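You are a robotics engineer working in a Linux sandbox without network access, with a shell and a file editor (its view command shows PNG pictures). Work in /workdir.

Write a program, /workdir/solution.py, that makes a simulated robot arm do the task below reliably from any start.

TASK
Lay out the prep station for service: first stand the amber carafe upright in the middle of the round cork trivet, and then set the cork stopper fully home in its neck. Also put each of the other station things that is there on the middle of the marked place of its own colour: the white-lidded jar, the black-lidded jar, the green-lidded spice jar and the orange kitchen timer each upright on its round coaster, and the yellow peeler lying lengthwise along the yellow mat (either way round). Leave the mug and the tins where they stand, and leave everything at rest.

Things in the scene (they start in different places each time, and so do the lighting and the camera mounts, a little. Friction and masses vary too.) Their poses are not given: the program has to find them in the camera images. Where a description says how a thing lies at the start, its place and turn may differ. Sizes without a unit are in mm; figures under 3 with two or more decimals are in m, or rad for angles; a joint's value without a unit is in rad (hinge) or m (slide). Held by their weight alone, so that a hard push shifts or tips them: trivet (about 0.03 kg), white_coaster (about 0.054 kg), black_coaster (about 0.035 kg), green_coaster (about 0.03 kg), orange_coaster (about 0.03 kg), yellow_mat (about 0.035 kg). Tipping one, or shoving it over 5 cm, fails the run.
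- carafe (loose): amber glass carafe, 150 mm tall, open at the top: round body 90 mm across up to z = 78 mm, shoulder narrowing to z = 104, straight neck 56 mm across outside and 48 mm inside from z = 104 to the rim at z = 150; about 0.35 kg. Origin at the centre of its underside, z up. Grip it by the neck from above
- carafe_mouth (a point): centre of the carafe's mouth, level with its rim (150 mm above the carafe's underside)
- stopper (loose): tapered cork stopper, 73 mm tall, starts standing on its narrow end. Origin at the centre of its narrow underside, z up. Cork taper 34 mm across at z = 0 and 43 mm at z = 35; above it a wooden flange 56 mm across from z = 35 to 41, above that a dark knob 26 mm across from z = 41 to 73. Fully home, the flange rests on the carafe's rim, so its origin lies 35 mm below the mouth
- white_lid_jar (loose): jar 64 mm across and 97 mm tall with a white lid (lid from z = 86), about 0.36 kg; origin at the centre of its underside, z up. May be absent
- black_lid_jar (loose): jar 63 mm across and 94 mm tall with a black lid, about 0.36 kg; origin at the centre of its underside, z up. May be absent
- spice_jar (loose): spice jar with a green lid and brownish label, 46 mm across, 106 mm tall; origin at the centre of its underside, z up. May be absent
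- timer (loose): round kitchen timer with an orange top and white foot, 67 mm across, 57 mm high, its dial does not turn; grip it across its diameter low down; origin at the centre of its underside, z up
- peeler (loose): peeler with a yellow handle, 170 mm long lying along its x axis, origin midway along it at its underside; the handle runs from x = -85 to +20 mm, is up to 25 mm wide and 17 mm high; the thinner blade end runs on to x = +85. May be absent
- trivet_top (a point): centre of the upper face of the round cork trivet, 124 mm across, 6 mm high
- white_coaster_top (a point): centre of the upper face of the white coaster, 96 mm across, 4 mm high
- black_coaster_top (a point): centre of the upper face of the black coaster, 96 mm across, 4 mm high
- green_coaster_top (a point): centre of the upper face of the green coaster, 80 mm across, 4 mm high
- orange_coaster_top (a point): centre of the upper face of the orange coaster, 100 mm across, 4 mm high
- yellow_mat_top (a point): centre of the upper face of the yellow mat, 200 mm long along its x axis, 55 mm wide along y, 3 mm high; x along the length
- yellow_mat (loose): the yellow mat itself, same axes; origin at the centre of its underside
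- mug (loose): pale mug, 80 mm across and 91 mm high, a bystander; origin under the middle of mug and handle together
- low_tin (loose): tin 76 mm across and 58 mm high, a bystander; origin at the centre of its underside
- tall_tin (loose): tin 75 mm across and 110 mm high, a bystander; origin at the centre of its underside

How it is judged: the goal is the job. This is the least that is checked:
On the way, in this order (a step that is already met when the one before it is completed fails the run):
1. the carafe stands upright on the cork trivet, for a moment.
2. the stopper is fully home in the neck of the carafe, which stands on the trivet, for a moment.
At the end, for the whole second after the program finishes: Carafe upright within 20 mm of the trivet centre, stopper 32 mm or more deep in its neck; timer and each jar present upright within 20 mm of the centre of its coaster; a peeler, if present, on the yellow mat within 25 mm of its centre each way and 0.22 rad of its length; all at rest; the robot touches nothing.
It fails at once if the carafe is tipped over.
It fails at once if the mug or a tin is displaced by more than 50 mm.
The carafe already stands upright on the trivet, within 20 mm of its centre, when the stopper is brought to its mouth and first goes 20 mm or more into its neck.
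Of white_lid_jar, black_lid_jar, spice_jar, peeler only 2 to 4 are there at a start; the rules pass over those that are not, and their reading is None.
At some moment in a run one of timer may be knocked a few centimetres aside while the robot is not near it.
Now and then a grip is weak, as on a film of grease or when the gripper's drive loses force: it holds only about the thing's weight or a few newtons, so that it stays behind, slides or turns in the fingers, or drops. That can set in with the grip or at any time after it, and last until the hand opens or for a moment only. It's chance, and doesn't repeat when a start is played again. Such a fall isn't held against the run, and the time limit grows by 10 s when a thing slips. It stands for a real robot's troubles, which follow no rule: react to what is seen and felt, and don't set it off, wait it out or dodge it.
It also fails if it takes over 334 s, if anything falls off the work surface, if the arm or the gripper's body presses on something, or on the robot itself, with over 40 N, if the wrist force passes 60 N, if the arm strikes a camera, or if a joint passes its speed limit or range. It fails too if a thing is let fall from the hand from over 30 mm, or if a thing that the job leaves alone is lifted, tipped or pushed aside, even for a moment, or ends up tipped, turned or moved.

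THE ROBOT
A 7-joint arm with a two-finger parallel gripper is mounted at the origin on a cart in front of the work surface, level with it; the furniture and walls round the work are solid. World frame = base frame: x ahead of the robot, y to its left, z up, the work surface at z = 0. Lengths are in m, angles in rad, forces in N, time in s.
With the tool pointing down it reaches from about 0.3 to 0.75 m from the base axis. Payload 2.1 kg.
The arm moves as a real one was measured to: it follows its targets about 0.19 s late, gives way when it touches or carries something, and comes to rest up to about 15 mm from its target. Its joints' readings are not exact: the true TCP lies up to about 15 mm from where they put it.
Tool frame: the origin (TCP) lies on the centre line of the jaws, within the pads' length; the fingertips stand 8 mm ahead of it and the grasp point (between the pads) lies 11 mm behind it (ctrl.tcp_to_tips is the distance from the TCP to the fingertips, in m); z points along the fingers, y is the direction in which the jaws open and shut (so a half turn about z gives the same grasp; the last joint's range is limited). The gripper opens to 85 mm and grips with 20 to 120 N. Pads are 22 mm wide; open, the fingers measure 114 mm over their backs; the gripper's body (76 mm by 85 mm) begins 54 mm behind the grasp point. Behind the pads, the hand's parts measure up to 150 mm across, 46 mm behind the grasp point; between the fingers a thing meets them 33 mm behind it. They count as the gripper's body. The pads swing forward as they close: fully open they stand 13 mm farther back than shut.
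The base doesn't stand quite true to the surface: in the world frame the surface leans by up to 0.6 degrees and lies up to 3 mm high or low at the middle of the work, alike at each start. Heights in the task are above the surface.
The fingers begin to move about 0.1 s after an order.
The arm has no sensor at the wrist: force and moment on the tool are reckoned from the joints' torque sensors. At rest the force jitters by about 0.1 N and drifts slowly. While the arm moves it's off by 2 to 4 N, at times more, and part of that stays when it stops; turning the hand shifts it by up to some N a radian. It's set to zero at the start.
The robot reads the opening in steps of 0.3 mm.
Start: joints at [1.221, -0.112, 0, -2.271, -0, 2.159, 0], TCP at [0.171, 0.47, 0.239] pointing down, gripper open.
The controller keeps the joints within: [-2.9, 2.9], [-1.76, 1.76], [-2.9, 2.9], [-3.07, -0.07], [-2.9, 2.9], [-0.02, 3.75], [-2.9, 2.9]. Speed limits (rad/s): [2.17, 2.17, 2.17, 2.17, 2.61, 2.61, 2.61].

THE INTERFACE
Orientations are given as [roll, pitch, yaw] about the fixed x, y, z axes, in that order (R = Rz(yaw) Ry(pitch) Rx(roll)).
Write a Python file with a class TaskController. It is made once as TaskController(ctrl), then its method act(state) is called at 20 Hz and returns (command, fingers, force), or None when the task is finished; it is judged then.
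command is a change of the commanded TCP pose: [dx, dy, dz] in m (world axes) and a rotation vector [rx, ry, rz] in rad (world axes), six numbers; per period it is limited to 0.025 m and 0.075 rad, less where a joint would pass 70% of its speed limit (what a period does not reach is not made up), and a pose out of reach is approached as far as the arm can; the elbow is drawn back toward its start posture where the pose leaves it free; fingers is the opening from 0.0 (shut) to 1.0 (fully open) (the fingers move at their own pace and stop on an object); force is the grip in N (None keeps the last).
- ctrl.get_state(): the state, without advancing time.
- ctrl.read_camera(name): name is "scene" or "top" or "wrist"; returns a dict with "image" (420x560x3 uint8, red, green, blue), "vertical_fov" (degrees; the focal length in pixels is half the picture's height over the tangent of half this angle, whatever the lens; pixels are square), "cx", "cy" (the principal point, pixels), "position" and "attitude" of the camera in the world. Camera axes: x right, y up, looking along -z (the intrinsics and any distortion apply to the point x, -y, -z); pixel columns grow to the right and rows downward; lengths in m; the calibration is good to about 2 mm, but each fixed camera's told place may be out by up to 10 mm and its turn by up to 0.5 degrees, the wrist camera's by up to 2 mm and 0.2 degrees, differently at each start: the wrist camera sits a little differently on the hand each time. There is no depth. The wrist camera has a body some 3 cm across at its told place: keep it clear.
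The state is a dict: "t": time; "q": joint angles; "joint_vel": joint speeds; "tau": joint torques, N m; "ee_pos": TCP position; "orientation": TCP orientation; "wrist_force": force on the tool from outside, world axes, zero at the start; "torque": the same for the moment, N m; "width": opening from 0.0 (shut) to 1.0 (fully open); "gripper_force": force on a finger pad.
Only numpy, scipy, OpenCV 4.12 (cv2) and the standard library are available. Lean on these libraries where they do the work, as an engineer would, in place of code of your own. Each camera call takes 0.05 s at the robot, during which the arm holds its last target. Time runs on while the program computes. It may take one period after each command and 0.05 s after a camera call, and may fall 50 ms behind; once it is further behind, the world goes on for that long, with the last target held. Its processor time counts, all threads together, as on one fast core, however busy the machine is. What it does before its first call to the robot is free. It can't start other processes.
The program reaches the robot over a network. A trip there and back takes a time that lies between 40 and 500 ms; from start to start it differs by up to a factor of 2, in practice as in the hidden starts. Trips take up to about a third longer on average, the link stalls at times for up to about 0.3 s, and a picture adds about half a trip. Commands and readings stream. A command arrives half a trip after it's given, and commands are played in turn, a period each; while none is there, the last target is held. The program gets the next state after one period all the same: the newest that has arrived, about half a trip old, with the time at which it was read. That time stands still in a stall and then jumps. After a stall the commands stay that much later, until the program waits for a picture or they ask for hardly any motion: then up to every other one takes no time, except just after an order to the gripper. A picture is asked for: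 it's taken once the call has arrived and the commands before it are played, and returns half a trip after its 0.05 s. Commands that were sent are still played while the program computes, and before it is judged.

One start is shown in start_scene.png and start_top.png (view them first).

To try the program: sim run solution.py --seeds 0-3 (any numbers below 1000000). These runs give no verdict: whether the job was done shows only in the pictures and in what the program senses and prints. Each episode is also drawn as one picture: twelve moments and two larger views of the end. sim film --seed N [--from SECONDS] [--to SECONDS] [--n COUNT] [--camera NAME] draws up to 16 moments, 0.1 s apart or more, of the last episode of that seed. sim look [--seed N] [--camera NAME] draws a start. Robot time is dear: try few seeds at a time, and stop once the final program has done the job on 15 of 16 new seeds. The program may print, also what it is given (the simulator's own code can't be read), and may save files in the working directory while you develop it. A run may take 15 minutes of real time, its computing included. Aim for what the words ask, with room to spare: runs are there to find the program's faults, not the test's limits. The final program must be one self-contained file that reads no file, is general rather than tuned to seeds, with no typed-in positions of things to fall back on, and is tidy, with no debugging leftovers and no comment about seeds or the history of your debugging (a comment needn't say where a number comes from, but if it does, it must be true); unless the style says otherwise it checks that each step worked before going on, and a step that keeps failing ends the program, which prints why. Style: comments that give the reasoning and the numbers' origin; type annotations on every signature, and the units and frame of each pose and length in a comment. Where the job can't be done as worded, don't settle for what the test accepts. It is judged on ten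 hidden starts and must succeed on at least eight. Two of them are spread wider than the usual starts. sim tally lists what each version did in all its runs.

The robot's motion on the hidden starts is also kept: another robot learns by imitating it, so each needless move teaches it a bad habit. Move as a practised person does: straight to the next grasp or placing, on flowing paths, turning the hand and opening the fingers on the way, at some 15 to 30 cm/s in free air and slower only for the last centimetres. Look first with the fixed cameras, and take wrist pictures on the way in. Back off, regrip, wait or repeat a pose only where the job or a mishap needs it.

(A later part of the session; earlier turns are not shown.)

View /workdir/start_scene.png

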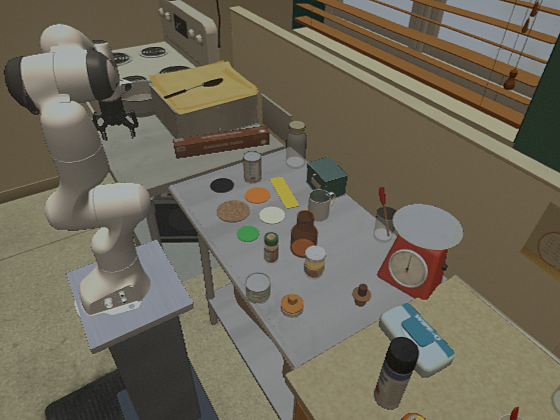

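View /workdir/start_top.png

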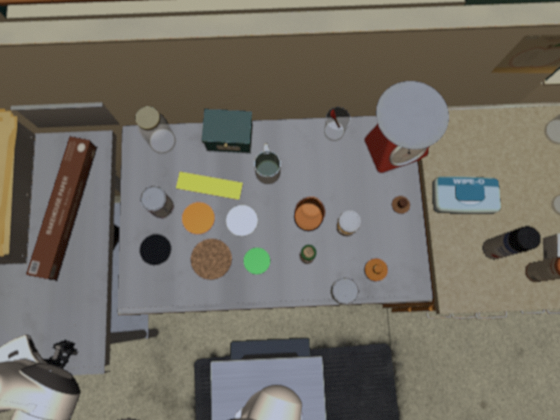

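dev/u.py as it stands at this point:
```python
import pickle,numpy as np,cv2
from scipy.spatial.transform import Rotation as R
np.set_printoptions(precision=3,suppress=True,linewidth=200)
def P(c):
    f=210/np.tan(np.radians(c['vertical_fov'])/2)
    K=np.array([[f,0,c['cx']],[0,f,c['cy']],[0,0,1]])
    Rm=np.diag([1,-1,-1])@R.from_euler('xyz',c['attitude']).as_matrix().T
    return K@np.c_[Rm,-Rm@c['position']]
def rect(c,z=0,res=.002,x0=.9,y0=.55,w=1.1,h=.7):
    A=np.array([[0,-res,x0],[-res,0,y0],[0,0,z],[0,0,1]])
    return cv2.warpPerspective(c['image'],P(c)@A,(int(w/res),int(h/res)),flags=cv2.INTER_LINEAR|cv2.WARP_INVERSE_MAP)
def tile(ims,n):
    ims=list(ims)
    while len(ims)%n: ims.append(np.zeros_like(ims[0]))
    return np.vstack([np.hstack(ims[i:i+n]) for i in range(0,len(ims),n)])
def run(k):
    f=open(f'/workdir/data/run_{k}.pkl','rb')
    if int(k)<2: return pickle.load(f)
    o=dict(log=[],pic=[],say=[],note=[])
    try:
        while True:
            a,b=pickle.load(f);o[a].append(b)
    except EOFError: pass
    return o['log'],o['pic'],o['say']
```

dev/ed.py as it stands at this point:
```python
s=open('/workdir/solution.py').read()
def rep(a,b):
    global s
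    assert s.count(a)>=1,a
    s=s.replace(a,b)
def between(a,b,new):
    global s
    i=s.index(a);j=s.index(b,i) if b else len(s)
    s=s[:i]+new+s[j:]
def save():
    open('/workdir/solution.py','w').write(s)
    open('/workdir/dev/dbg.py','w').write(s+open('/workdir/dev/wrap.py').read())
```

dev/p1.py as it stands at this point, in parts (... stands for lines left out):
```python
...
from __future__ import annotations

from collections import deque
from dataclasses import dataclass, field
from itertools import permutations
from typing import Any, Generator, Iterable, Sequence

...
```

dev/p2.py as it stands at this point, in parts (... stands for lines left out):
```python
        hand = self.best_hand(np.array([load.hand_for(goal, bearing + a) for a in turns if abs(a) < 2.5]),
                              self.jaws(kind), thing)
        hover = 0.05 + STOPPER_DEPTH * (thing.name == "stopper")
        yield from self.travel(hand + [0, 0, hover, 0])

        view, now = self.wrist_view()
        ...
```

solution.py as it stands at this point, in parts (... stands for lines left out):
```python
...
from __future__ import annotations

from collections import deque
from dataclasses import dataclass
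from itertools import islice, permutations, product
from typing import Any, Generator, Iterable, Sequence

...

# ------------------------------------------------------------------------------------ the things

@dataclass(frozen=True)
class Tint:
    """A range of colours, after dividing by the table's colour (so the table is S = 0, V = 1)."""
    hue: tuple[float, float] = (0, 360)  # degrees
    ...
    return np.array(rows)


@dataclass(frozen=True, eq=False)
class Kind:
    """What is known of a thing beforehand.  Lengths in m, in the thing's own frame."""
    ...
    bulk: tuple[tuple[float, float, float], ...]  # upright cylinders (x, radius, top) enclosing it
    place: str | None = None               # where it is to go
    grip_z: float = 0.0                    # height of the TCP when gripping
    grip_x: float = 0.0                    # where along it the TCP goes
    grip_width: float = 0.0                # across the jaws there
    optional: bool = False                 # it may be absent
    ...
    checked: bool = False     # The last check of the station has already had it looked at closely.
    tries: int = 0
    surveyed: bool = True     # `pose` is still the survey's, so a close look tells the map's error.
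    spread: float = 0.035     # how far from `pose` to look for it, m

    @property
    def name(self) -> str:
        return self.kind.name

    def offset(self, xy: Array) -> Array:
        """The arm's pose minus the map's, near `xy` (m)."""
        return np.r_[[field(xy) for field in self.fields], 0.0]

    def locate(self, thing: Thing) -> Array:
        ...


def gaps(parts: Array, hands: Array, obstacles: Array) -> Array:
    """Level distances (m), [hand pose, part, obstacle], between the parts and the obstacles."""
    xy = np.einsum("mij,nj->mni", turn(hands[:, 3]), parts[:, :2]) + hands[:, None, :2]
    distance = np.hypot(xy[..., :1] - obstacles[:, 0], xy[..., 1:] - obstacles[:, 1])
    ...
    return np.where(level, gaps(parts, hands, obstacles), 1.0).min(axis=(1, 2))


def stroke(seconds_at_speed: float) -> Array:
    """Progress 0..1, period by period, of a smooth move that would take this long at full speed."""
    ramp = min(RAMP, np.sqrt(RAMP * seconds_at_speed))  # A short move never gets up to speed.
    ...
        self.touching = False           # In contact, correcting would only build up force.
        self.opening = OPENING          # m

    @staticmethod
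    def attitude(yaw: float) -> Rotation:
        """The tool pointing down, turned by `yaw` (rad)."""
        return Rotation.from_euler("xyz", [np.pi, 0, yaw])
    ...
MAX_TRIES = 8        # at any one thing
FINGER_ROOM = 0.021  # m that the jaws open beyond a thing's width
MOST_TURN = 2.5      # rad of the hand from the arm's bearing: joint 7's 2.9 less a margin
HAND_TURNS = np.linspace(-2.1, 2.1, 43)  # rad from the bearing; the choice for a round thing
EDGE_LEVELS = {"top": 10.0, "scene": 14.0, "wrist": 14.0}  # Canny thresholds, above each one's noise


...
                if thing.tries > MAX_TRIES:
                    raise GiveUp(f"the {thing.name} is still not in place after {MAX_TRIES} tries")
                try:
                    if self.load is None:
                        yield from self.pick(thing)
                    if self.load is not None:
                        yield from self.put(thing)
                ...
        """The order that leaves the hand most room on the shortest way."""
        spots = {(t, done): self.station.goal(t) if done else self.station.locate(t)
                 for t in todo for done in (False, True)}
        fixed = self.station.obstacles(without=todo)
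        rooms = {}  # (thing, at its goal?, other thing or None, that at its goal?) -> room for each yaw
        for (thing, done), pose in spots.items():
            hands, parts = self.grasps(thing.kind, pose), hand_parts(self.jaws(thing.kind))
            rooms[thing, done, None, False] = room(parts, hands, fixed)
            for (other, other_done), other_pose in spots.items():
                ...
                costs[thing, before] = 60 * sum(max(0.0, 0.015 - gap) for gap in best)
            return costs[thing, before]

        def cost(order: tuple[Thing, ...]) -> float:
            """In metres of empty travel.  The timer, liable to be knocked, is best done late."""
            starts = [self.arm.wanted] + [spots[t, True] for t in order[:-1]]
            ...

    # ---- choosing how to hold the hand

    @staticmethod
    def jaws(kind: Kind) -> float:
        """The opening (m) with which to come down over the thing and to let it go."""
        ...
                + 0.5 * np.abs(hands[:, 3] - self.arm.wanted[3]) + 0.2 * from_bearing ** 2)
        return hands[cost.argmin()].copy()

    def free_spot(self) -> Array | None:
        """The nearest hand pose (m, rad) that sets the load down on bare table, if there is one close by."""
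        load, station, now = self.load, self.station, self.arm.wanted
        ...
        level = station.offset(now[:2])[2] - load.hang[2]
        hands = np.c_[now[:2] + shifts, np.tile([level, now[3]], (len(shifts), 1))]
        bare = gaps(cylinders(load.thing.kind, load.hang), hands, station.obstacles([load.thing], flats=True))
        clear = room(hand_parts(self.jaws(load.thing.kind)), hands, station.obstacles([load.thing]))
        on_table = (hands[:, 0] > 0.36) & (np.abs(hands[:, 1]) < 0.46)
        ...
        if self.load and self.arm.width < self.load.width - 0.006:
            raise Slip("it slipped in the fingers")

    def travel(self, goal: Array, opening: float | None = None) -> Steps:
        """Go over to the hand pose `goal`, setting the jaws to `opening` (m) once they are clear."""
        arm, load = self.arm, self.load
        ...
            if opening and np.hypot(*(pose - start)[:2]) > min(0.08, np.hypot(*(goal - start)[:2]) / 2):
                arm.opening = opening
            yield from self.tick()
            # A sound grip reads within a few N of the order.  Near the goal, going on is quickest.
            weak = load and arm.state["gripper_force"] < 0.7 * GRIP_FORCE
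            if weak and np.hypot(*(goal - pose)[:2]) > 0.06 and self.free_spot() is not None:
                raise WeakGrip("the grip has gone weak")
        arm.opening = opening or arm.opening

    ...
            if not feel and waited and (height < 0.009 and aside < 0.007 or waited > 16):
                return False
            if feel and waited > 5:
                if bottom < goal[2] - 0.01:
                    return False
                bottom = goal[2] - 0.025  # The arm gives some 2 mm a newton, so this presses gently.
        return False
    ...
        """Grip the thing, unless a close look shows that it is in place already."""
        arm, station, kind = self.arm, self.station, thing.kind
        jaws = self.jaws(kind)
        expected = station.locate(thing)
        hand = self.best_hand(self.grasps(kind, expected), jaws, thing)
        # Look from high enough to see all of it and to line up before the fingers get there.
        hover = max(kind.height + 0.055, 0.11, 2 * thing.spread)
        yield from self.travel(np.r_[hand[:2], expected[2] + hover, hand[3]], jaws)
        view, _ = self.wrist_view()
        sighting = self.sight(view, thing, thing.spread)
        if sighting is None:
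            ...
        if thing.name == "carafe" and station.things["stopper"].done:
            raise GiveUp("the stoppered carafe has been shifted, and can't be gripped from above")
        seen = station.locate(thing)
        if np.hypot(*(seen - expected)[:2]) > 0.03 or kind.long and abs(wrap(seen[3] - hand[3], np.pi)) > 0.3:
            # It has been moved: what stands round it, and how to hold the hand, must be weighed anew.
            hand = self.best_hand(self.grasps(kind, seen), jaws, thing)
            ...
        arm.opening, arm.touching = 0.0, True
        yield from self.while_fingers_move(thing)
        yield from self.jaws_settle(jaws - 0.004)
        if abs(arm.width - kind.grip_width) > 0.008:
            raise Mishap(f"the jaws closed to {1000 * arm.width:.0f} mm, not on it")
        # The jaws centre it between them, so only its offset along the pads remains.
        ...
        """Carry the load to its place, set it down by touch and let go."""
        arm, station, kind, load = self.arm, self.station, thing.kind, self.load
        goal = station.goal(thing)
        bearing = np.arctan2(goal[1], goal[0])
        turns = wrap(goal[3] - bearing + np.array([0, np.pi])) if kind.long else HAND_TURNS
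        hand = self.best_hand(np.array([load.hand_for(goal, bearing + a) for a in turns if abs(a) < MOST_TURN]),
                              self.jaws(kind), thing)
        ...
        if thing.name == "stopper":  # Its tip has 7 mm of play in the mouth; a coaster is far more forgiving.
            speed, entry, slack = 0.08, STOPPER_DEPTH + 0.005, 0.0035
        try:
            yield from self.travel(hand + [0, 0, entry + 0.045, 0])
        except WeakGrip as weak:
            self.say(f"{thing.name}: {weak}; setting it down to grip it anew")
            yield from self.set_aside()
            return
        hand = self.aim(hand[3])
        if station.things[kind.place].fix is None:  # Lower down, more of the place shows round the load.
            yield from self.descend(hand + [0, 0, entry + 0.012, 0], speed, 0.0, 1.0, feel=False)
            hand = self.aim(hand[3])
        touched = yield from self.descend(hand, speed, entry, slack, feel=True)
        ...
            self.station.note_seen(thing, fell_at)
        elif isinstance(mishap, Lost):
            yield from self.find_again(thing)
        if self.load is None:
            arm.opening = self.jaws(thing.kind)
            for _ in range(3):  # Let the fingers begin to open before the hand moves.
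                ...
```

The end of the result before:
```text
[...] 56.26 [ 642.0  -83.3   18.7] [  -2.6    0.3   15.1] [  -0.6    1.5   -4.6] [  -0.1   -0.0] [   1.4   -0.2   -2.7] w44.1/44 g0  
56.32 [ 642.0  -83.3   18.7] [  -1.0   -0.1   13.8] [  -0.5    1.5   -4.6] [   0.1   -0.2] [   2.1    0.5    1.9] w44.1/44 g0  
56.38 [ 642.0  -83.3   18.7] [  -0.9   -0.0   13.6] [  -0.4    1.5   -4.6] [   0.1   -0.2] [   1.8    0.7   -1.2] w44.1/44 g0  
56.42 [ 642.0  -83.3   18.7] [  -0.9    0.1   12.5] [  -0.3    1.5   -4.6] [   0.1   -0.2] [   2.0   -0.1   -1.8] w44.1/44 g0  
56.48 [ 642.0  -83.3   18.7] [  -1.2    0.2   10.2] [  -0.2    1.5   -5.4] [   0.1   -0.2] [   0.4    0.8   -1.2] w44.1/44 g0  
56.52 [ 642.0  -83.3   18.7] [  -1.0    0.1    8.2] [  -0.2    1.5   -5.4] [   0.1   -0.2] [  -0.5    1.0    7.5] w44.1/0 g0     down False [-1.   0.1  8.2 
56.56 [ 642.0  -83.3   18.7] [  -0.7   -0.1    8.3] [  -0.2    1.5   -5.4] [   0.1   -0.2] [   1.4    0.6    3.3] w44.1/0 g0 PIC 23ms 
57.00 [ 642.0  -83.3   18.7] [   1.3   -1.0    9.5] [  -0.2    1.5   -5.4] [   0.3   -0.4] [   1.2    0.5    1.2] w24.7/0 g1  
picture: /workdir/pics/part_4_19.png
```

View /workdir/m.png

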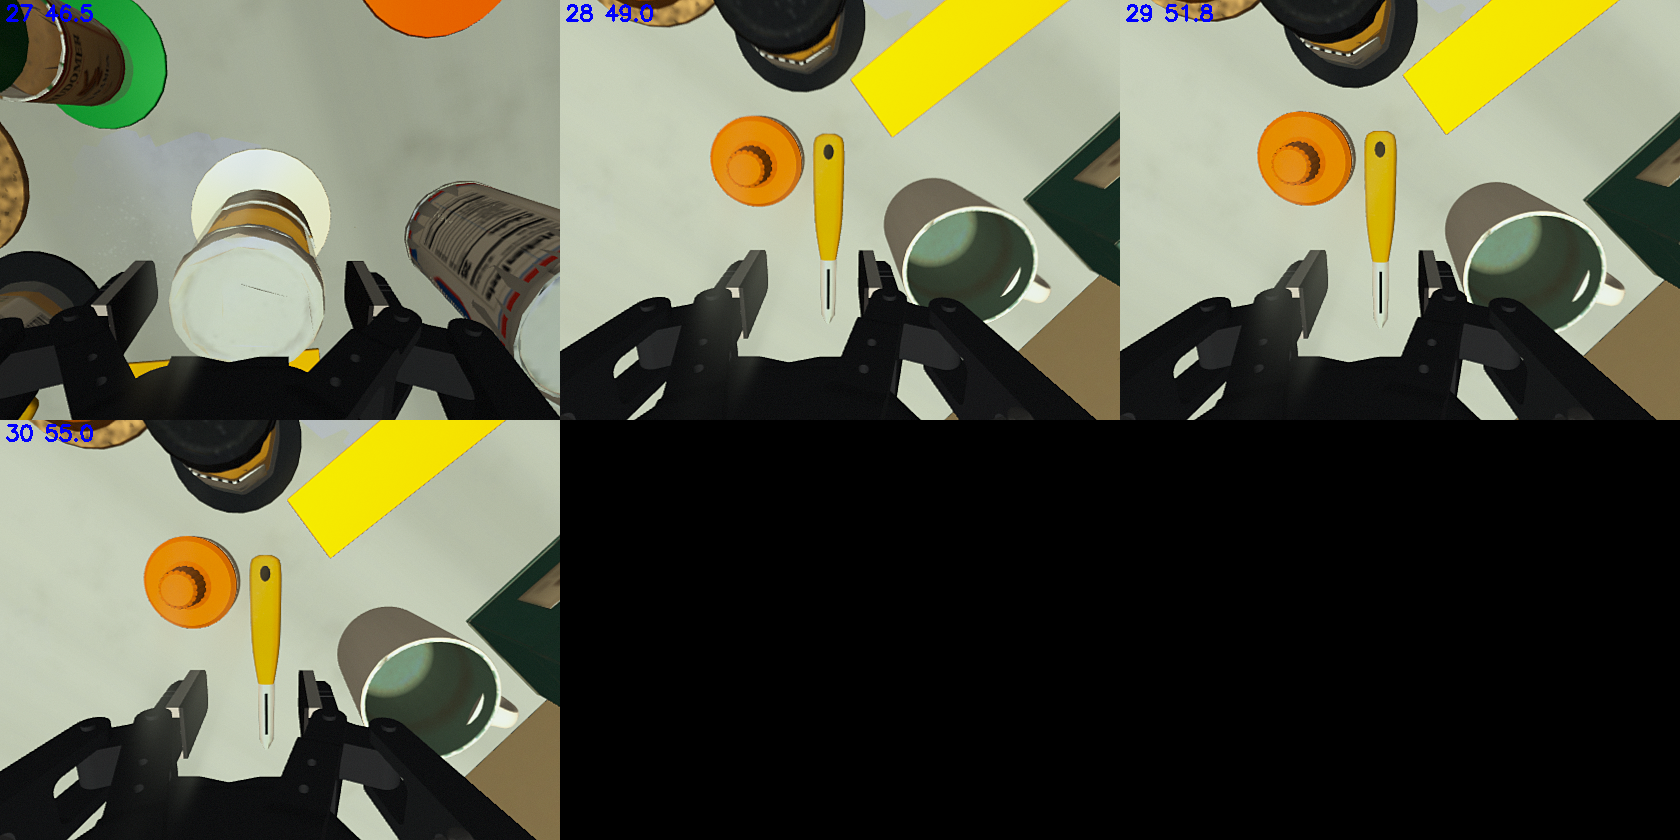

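View /workdir/pics/part_4_19.png

```bash
cd /workdir; sim tally | tail -4
```

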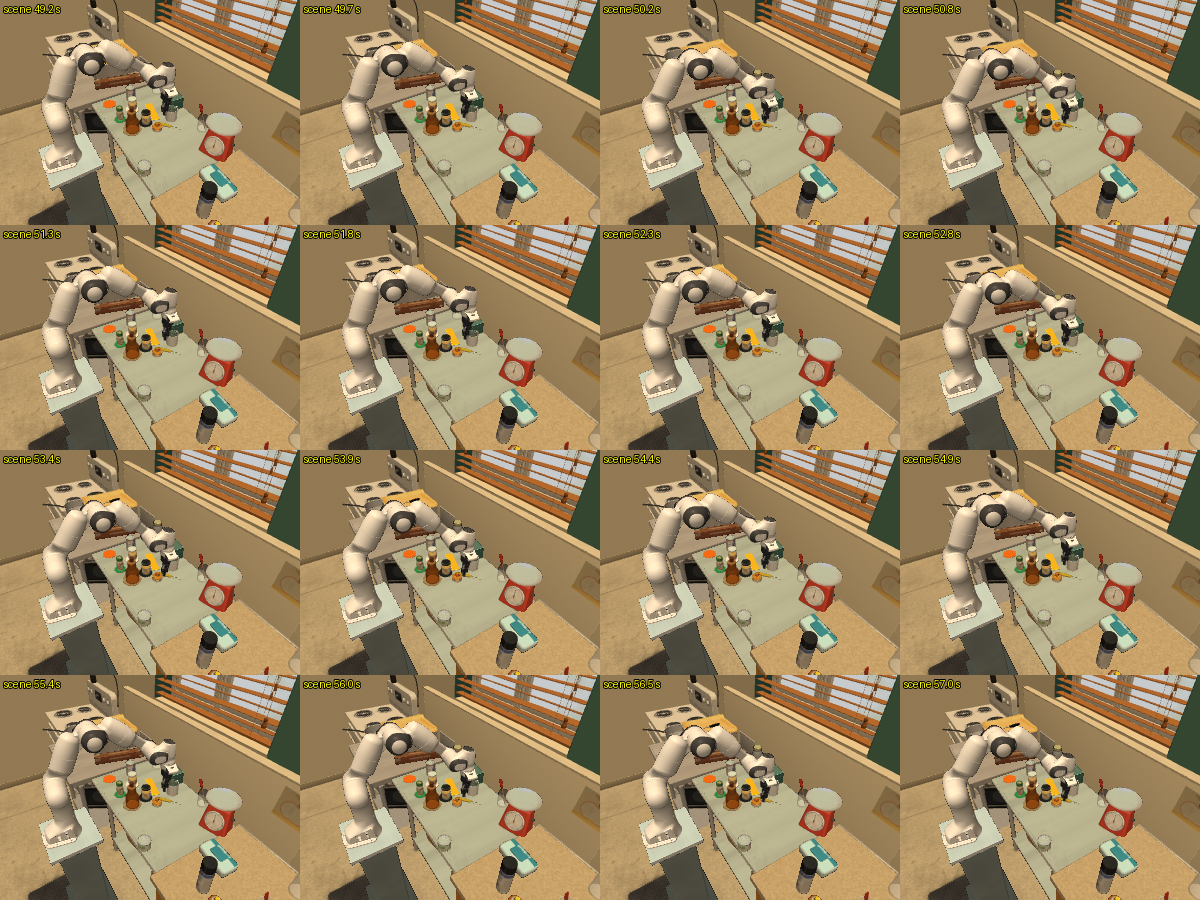

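```text
version 7, dev/dbg.py: 4 runs, on seeds 11,14-16; peak wrist force 20 N, highest fall 0 mm, largest shift of a thing to be left alone 0 mm
version 8, dev/dbg.py: 3 runs, on seeds 2,18-19; peak wrist force 25 N, highest fall 0 mm, largest shift of a thing to be left alone 16 mm
version 9, dev/weak.py: 1 runs, on seeds 17; peak wrist force 23 N, highest fall 0 mm, largest shift of a thing to be left alone 0 mm
The program as it stands hasn't run.
```

```bash
cd /workdir; cat > dev/t5.py <<'E'
from u import *
import sys; sys.path.insert(0,'/workdir')
from solution import *
np.set_printoptions(precision=1,suppress=True)
log,pics,said=run(12)
K={k.name:k for k in KINDS}
st=Station(View(pics[0],10),View(pics[1],14))
print('map mug',st.things['mug'].pose*1e3,'peeler',st.things['peeler'].pose*[1e3,1e3,1,57.3])
for i in (28,29,30):
    v=View(pics[i],14)
    m=v.search(K['mug'],Window(st.things['mug'].pose[:2],(.06,.06),.002),.007,.002)
    p=v.search(K['peeler'],Window(st.things['peeler'].pose[:2],(.06,.06),.002),.007,.001)
    print(i,m[0].pose*1e3,m[0].support,p[0].pose*[1e3,1e3,1e3,57.3],'mug in peeler frame',turn(-p[0].pose[3])@(m[0].pose-p[0].pose)[:2]*1e3)
print('map rel',turn(-st.things['peeler'].pose[3])@(st.things['mug'].pose-st.things['peeler'].pose)[:2]*1e3)
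for k in range(24):
    d=pickle.load(open(f'data/start_{k}.pkl','rb'));s=Station(View(d['top'],10),View(d['scene'],14))
    todo=[t for t in s.things.values() if t.kind.place]
    out=[]
    for t in todo:
        wo=todo
        if t.name in('carafe','stopper'): wo=[t,s.things['carafe']]
        r=[]
        for pose in (s.locate(t),s.goal(t)):
            ob=s.obstacles(wo)
            if t.name not in('carafe','stopper'): ob=np.vstack([ob,cylinders(K['carafe'],s.goal(s.things['carafe']))])
            r.append(room(hand_parts(TaskController.jaws(t.kind)),TaskController.grasps(t.kind,pose),ob).max()*1e3)
        if min(r)<25: out.append(f"{t.name} {r[0]:.0f}/{r[1]:.0f}")
    print(k,out)
E
python3 dev/t5.py
```

```text
map mug [720.8 -25.6  -0.    0. ] peeler [662.9 -84.8   0.  307.3]
28 [720.  -44.9   7.6  -0. ] 0.6875 [ 659.3 -105.6    7.1  306.9] mug in peeler frame [-12.  85.]
29 [729.4 -46.    6.6   0. ] 0.609375 [ 658.1 -106.3    7.1  305.5] mug in peeler frame [-7.7 93. ]
30 [735.5 -40.6   6.2   0. ] 0.625 [ 658.7 -105.8    7.2  306.4] mug in peeler frame [ -7.  100.5]
map rel [-12.1  81.9]
0 []
1 []
2 ['stopper 23/204', 'peeler 5/3']
3 []
4 []
5 []
6 ['peeler 5/29']
7 ['peeler 14/0']
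8 []
9 []
10 ['peeler 86/12']
11 []
12 []
13 ['peeler 29/2']
14 []
15 ['peeler 55/-4']
16 []
17 []
18 ['peeler 12/37']
19 ['peeler -26/42']
20 ['timer 86/21']
21 []
22 ['peeler 66/4']
23 []
```

```bash
cd /workdir/dev; python3 - <<'E'
from ed import *
rep("from dataclasses import dataclass\n","from dataclasses import dataclass, field\n")
rep("return np.r_[[field(xy) for field in self.fields], 0.0]","return np.r_[[axis(xy) for axis in self.fields], 0.0]")
rep('''    spread: float = 0.035     # how far from `pose` to look for it, m
''','''    spread: float = 0.035     # how far from `pose` to look for it, m
    barred: list[Array] = field(default_factory=list)  # hand poses on the way to which something was met
''')
rep("# where along it the TCP goes","# where along it the TCP best goes")
between('''    """Level distances (m), [hand pose, part''','''def stroke(''','''    """Level distances (m), [hand pose, part, obstacle]; `parts` may be given for each hand pose."""
    xy = parts[..., :2] @ turn(-hands[:, 3]) + hands[:, None, :2]
    distance = np.hypot(xy[..., :1] - obstacles[:, 0], xy[..., 1:] - obstacles[:, 1])
    return distance - parts[..., 2:3] - obstacles[:, 2]


def room(parts: Array, hands: Array, obstacles: Array) -> Array:
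    """For each hand pose, the least gap (m) between a part and an obstacle that rises to its level."""
    level = obstacles[:, 4] + 0.008 > hands[:, 2, None, None] + parts[..., 3:4]
    return np.where(level, gaps(parts, hands, obstacles), 1.0).min(axis=(1, 2))


''')
rep('''EDGE_LEVELS = {''','''TIGHT = 0.012        # m of room, below which the hand lines up with care before it goes in
EDGE_LEVELS = {''')
rep('''@dataclass
class Load:''','''def jaws(kind: Kind, aside: float = 0.0) -> float:
    """The opening (m) with which to come down on the thing, `aside` (m) off its middle, or let it go."""
    return min(kind.grip_width + FINGER_ROOM + 2 * abs(aside), OPENING)


def hand_yaws(kind: Kind, pose: Array) -> Array:
    """The yaws (rad) within joint 7's range at which the hand can hold a thing at `pose`."""
    bearing = np.arctan2(pose[1], pose[0])
    turns = wrap(pose[3] - bearing + np.array([0, np.pi])) if kind.long else np.linspace(-2.1, 2.1, 43)
    return bearing + turns[np.abs(turns) < MOST_TURN]


def cramp(gap: Array) -> Array:
    """What too little room (m) costs, in radians of turning: 2 for each cm under 28 mm, 8 under 8 mm."""
    return 200 * np.maximum(0.028 - gap, 0) + 600 * np.maximum(0.008 - gap, 0)


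class Grasps:
    """The ways to grip a thing at `pose` or, if `placing`, to hold it while it is set down there.

    A round thing leaves the hand's yaw free.  The peeler doesn't, and lies so low that the links
    may meet a neighbour.  So it may be gripped anywhere along its handle, and with the jaws wider
    and off centre: in closing they slide it over, away from the neighbour.
    """

    def __init__(self, kind: Kind, pose: Array, placing: bool) -> None:
        alongs = kind.grip_x + 0.011 * np.arange(-4, 4) if kind.long else [0.0]  # pads wholly on the handle
        asides = np.linspace(-0.016, 0.016, 5) if kind.long and not placing else [0.0]
        ways = (1, -1) if kind.long and placing else (1,)  # It may lie either way round on the mat.
        along, aside, way, yaw = np.transpose(list(product(alongs, asides, ways, hand_yaws(kind, pose))))
        self.grips = np.c_[along, aside, np.full(len(yaw), kind.grip_z)]  # the TCP, thing's frame, m
        self.hands = np.c_[placed(np.c_[along * way, self.grips[:, 1:]], pose), yaw]  # m and rad
        self.parts = np.array([hand_parts(jaws(kind, a)) for a in aside])
        self.awkward = 24 * np.abs(along - kind.grip_x) + 80 * np.abs(aside)  # a cost, as for cramp()

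    def room(self, obstacles: Array) -> Array:
        """For each, the hand's least gap (m) to these cylinders."""
        return room(self.parts, self.hands, obstacles)


@dataclass
class Load:''')
rep('''HAND_TURNS = np.linspace(-2.1, 2.1, 43)  # rad from the bearing; the choice for a round thing
''','')
between('''        fixed = self.station.obstacles(without=todo)''','''        def cost(order''','''        grasps = {(t, done): Grasps(t.kind, pose, placing=done) for (t, done), pose in spots.items()}
        fixed = self.station.obstacles(without=todo)
        rooms = {}  # (thing, at its goal?, other thing or None, that at its goal?) -> room for each grasp
        for (thing, done), ways in grasps.items():
            rooms[thing, done, None, False] = ways.room(fixed)
            for (other, other_done), other_pose in spots.items():
                rooms[thing, done, other, other_done] = ways.room(cylinders(other.kind, other_pose))

        @cache
        def crowding(thing: Thing, before: frozenset[Thing]) -> float:
            """The detour (m) that it would be worth to have all the room for picking and putting it."""
            total = 0.0
            for done in (False, True):
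                gap = np.min([rooms[thing, done, None, False]]
                             + [rooms[thing, done, t, t in before] for t in todo if t is not thing], axis=0)
                total += 0.15 * np.min(cramp(gap + 0.008) + grasps[thing, done].awkward)
            return total

''')
rep("from itertools import","from functools import cache\nfrom itertools import")
between('''    @staticmethod
    def jaws(''','''    def free_spot(''','''    def turning(self, hands: Array) -> Array:
        """What it costs (rad) to turn to each hand pose, and to be far from the middle of joint 7's range."""
        from_bearing = hands[:, 3] - np.arctan2(hands[:, 1], hands[:, 0])
        return np.abs(hands[:, 3] - self.arm.wanted[3]) + 0.4 * from_bearing ** 2

    def best_grasp(self, thing: Thing) -> tuple[Array, float, float]:
        """The TCP's spot (thing's frame, m), the hand's yaw (rad) and the room (m) of the best grasp."""
        station, obstacles = self.station, self.station.obstacles([thing])
        here = Grasps(thing.kind, station.locate(thing), placing=False)
        gap = here.room(obstacles)
        cost = cramp(gap) + here.awkward + self.turning(here.hands)
        if thing.kind.long:  # Where it is gripped also settles where the hand will be at the mat.
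            there = Grasps(thing.kind, station.goal(thing), placing=True)
            same_grip = here.grips[:, :1] == there.grips[:, 0]
            cost += np.where(same_grip, cramp(there.room(obstacles)), np.inf).min(axis=1)
        for hand in thing.barred:
            cost += 6 * ((np.hypot(*(here.hands - hand)[:, :2].T) < 0.02)
                         & (np.abs(wrap(here.hands[:, 3] - hand[3], np.pi)) < 0.5))
        best = cost.argmin()
        return here.grips[best], here.hands[best, 3], gap[best]

    def best_placing(self) -> tuple[Array, float]:
        """The best hand pose (m, rad) in which to set the load down on its place, and its room (m)."""
        station, thing = self.station, self.load.thing
        goal = station.goal(thing)
        hands = np.array([self.load.hand_for(goal, yaw) for yaw in hand_yaws(thing.kind, goal)])
        gap = room(hand_parts(jaws(thing.kind)), hands, station.obstacles([thing, station.things[thing.kind.place]]))
        best = np.argmin(cramp(gap) + self.turning(hands))
        return hands[best], gap[best]

''')
rep("self.jaws(","jaws(")
between('''        jaws = jaws(kind)
''','''        view, _ = self.wrist_view()''','''        expected = station.locate(thing)
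        grip, yaw, gap = self.best_grasp(thing)
        # Look from high enough to see all of it and to line up before the fingers get there.
        hover = max(kind.height + 0.055, 0.11, 2 * thing.spread)
        yield from self.travel(np.r_[placed(grip, expected)[:2], expected[2] + hover, yaw], jaws(kind, grip[1]))
''')
between('''        if np.hypot(*(seen - expected)[:2]) > 0.03''','''        if abs(arm.width - kind.grip_width)''','''        turned = wrap(seen[3] - expected[3])
        yaw += turned
        if np.hypot(*(seen - expected)[:2]) > 0.03 or abs(turned) > 0.3:
            # It has been moved: what stands round it, and how to hold the hand, must be weighed anew.
            grip, yaw, gap = self.best_grasp(thing)
            above = np.r_[placed(grip, seen)[:2], seen[2] + kind.height + 0.04, yaw]
            yield from self.travel(above, jaws(kind, grip[1]))
        hand = np.r_[placed(grip, seen), yaw]
        entry, slack = (kind.height - kind.grip_z + 0.006, 0.008) if gap > TIGHT else (0.05, 0.003)
        touched = yield from self.descend(hand, 0.16, entry, slack, feel=False)
        if touched:
            yield from self.ease_off()
            if arm.pose[2] - hand[2] > 0.009:
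                thing.barred.append(hand)
                raise Mishap("the hand met something on the way down")

        arm.opening, arm.touching = 0.0, True
        yield from self.while_fingers_move(thing)
        yield from self.jaws_settle(jaws(kind) - 0.004)
''')
between('''        bearing = np.arctan2(goal[1], goal[0])
        turns = wrap(goal''','''        try:
            yield from self.travel(hand + [0, 0, entry''','''        hand, gap = self.best_placing()
        # As for descend(), and `hover` (m), the height from which to look.  A coaster is forgiving,
        # but the stopper's tip has only 7 mm of play in the mouth.
        if thing.name == "stopper":
            hover, speed, entry, slack = STOPPER_DEPTH + 0.05, 0.08, STOPPER_DEPTH + 0.005, 0.0035
        else:
            hover, speed, entry, slack = 0.053, 0.13, *((0.008, 0.008) if gap > TIGHT else (0.03, 0.003))
''')
rep("self.travel(hand + [0, 0, entry + 0.045, 0])","self.travel(hand + [0, 0, hover, 0])")
rep("self.descend(hand + [0, 0, entry + 0.012, 0], speed","self.descend(hand + [0, 0, hover - 0.033, 0], speed")
rep('''        if self.load is None:
            arm.opening = jaws(thing.kind)''','''        if self.load is None:
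            arm.opening = max(arm.opening, jaws(thing.kind))''')
# weak grip while feeling for the touch
rep('''                if bottom < goal[2] - 0.01:
''','''                if bottom < goal[2] - 0.01 or self.grip_is_weak():  # The hand would only slide down it.
''')
rep('''            # A sound grip reads within a few N of the order.  Near the goal, going on is quickest.
            weak = load and arm.state["gripper_force"] < 0.7 * GRIP_FORCE
            if weak and np.hypot(*(goal - pose)[:2]) > 0.06 and self.free_spot() is not None:
''','''            far = np.hypot(*(goal - pose)[:2]) > 0.06  # Nearer the goal, going on is the quickest way down.
            if load and far and self.grip_is_weak() and self.free_spot() is not None:
''')
rep('''    def travel(self, goal''','''    def grip_is_weak(self) -> bool:
        """A sound grip reads within a few N of the order."""
        return self.arm.state["gripper_force"] < 0.7 * GRIP_FORCE

    def travel(self, goal''')
save()
E
cd ..; cat > dev/t6.py <<'E'
from u import *
import sys,time,types; sys.path.insert(0,'/workdir')
from solution import *
np.set_printoptions(precision=0,suppress=True)
def check(k,top,scene):
    c=TaskController(None); c.station=s=Station(View(top,10),View(scene,14))
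    c.arm=types.SimpleNamespace(wanted=np.array([.17,.47,.24,1.22]),state={'t':0})
    out=[];cpu=0
    while True:
        t0=time.process_time(); t=c.next_thing()
        if t is None: break
        grip,yaw,gap=c.best_grasp(t); cpu=max(cpu,time.process_time()-t0); p=s.locate(t); hand=np.r_[placed(grip,p),yaw]; c.arm.wanted=hand
        c.load=Load(t,np.r_[(turn(-yaw)@(p-hand)[:2])[0],0,-grip[2],np.pi*(t.kind.long and abs(wrap(p[3]-yaw))>1.6)],0,None)
        h,g2=c.best_placing(); c.arm.wanted=h; t.pose=s.goal(t)-s.offset(h[:2]); t.done=True; c.load=None
        out.append(t.name[:2]+(f"({gap*1e3:.0f}/{g2*1e3:.0f}{grip[:2]*1e3 if t.kind.long else ''})" if min(gap,g2)<.02 or t.kind.long else ''))
    print(k,f'{cpu*1e3:.0f}ms',*out)
if __name__=='__main__':
  for k in range(24):
    d=pickle.load(open(f'data/start_{k}.pkl','rb')); check(k,d['top'],d['scene'])
E
python3 dev/t6.py; python3 -m pyflakes solution.py;  awk 'length>120{print FILENAME": "FNR": "length}' solution.py
```

```text
0 48ms ca st bl wh ti
1 29ms ca st wh sp bl pe(42/63[-28.   0.]) ti
2 40ms ca st sp wh bl pe(27/37[-72.  16.]) ti
3 66ms ca st bl wh sp ti
4 49ms ca st bl wh ti
5 20ms ca st wh bl pe(81/38[-28.   0.]) ti
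6 14ms ca st sp pe(34/29[-61.   0.]) ti
7 15ms ca st bl pe(27/11[-17.   8.]) ti
8 34ms ca st sp wh bl ti
9 60ms ca st bl wh ti
10 28ms ca st wh sp bl pe(28/27[-39.   0.]) ti
11 28ms ca st sp wh pe(52/31[-28.   0.]) bl ti
12 31ms ca st pe(33/31[-28.   0.]) bl wh sp ti
13 19ms ca st pe(60/31[-72.   0.]) wh bl ti
14 52ms ca st bl wh ti
15 28ms ca st pe(55/27[-28.   0.]) bl wh sp ti
16 20ms ca st wh pe(31/43[-28.   0.]) bl ti
17 29ms ca st sp wh pe(63/19[-39.   0.]) bl ti
18 25ms ca st wh pe(26/49[5. 0.]) sp bl ti
19 28ms ca st wh pe(10/36[-72.  -8.]) sp bl ti
20 46ms ca st bl wh ti
21 71ms ca st wh bl sp ti
22 27ms ca st sp wh pe(85/21[-50.   0.]) bl ti
23 19ms ca st sp bl pe(96/49[-28.   0.]) ti
```

View /workdir/pics/film_41_2.png

```bash
cd /workdir; cat dev/probe.py | head -30; sim look --help; for s in 3 4 5; do sim look --seed $s --camera top; done; python3 - <<'E'
import pickle,cv2,glob,sys,os
sys.path.insert(0,'dev')
from u import *
fs=sorted(glob.glob('pics/*'),key=os.path.getmtime)[-3:]
st=[pickle.load(open(f'data/start_{k}.pkl','rb'))['top']['image'][...,::-1].astype(float) for k in range(24)]
for f in fs:
    im=cv2.resize(cv2.imread(f),(560,420)); d=[np.abs(im-s).mean() for s in st]; print(f,np.argmin(d),np.sort(d)[:3])
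E
```

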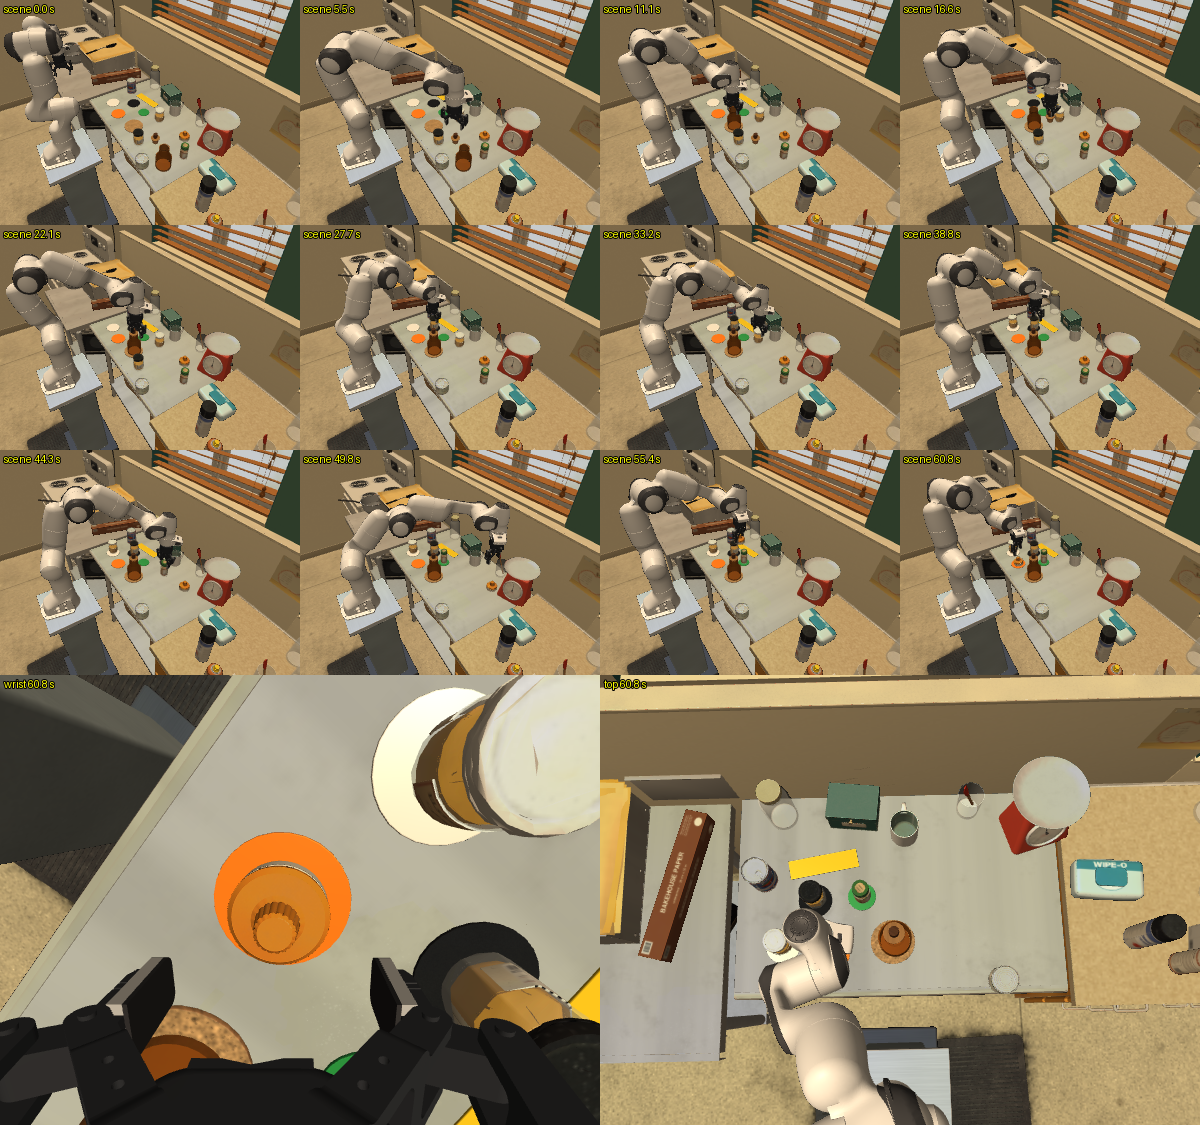

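```text
import numpy as np, pickle, time, os
class TaskController:
    def __init__(s, ctrl):
        s.c=ctrl
    def act(s, st):
        d={'st':st}
        for n in ('top','scene','wrist'):
            d[n]=s.c.read_camera(n)
        k=0
        while os.path.exists(f'/workdir/data/start_{k}.pkl'): k+=1
        pickle.dump(d,open(f'/workdir/data/start_{k}.pkl','wb'))
        return None
usage: sim look [-h] [--seed SEED] [--camera CAMERA]

options:
  -h, --help       show this help message and exit
  --seed SEED
  --camera CAMERA
picture: /workdir/pics/look_12.png
picture: /workdir/pics/look_13.png
picture: /workdir/pics/look_14.png
pics/look_12.png 2 [ 1.142 13.59  13.702]
pics/look_13.png 4 [ 1.159 15.174 15.449]
pics/look_14.png 5 [ 1.16  14.468 15.445]
```

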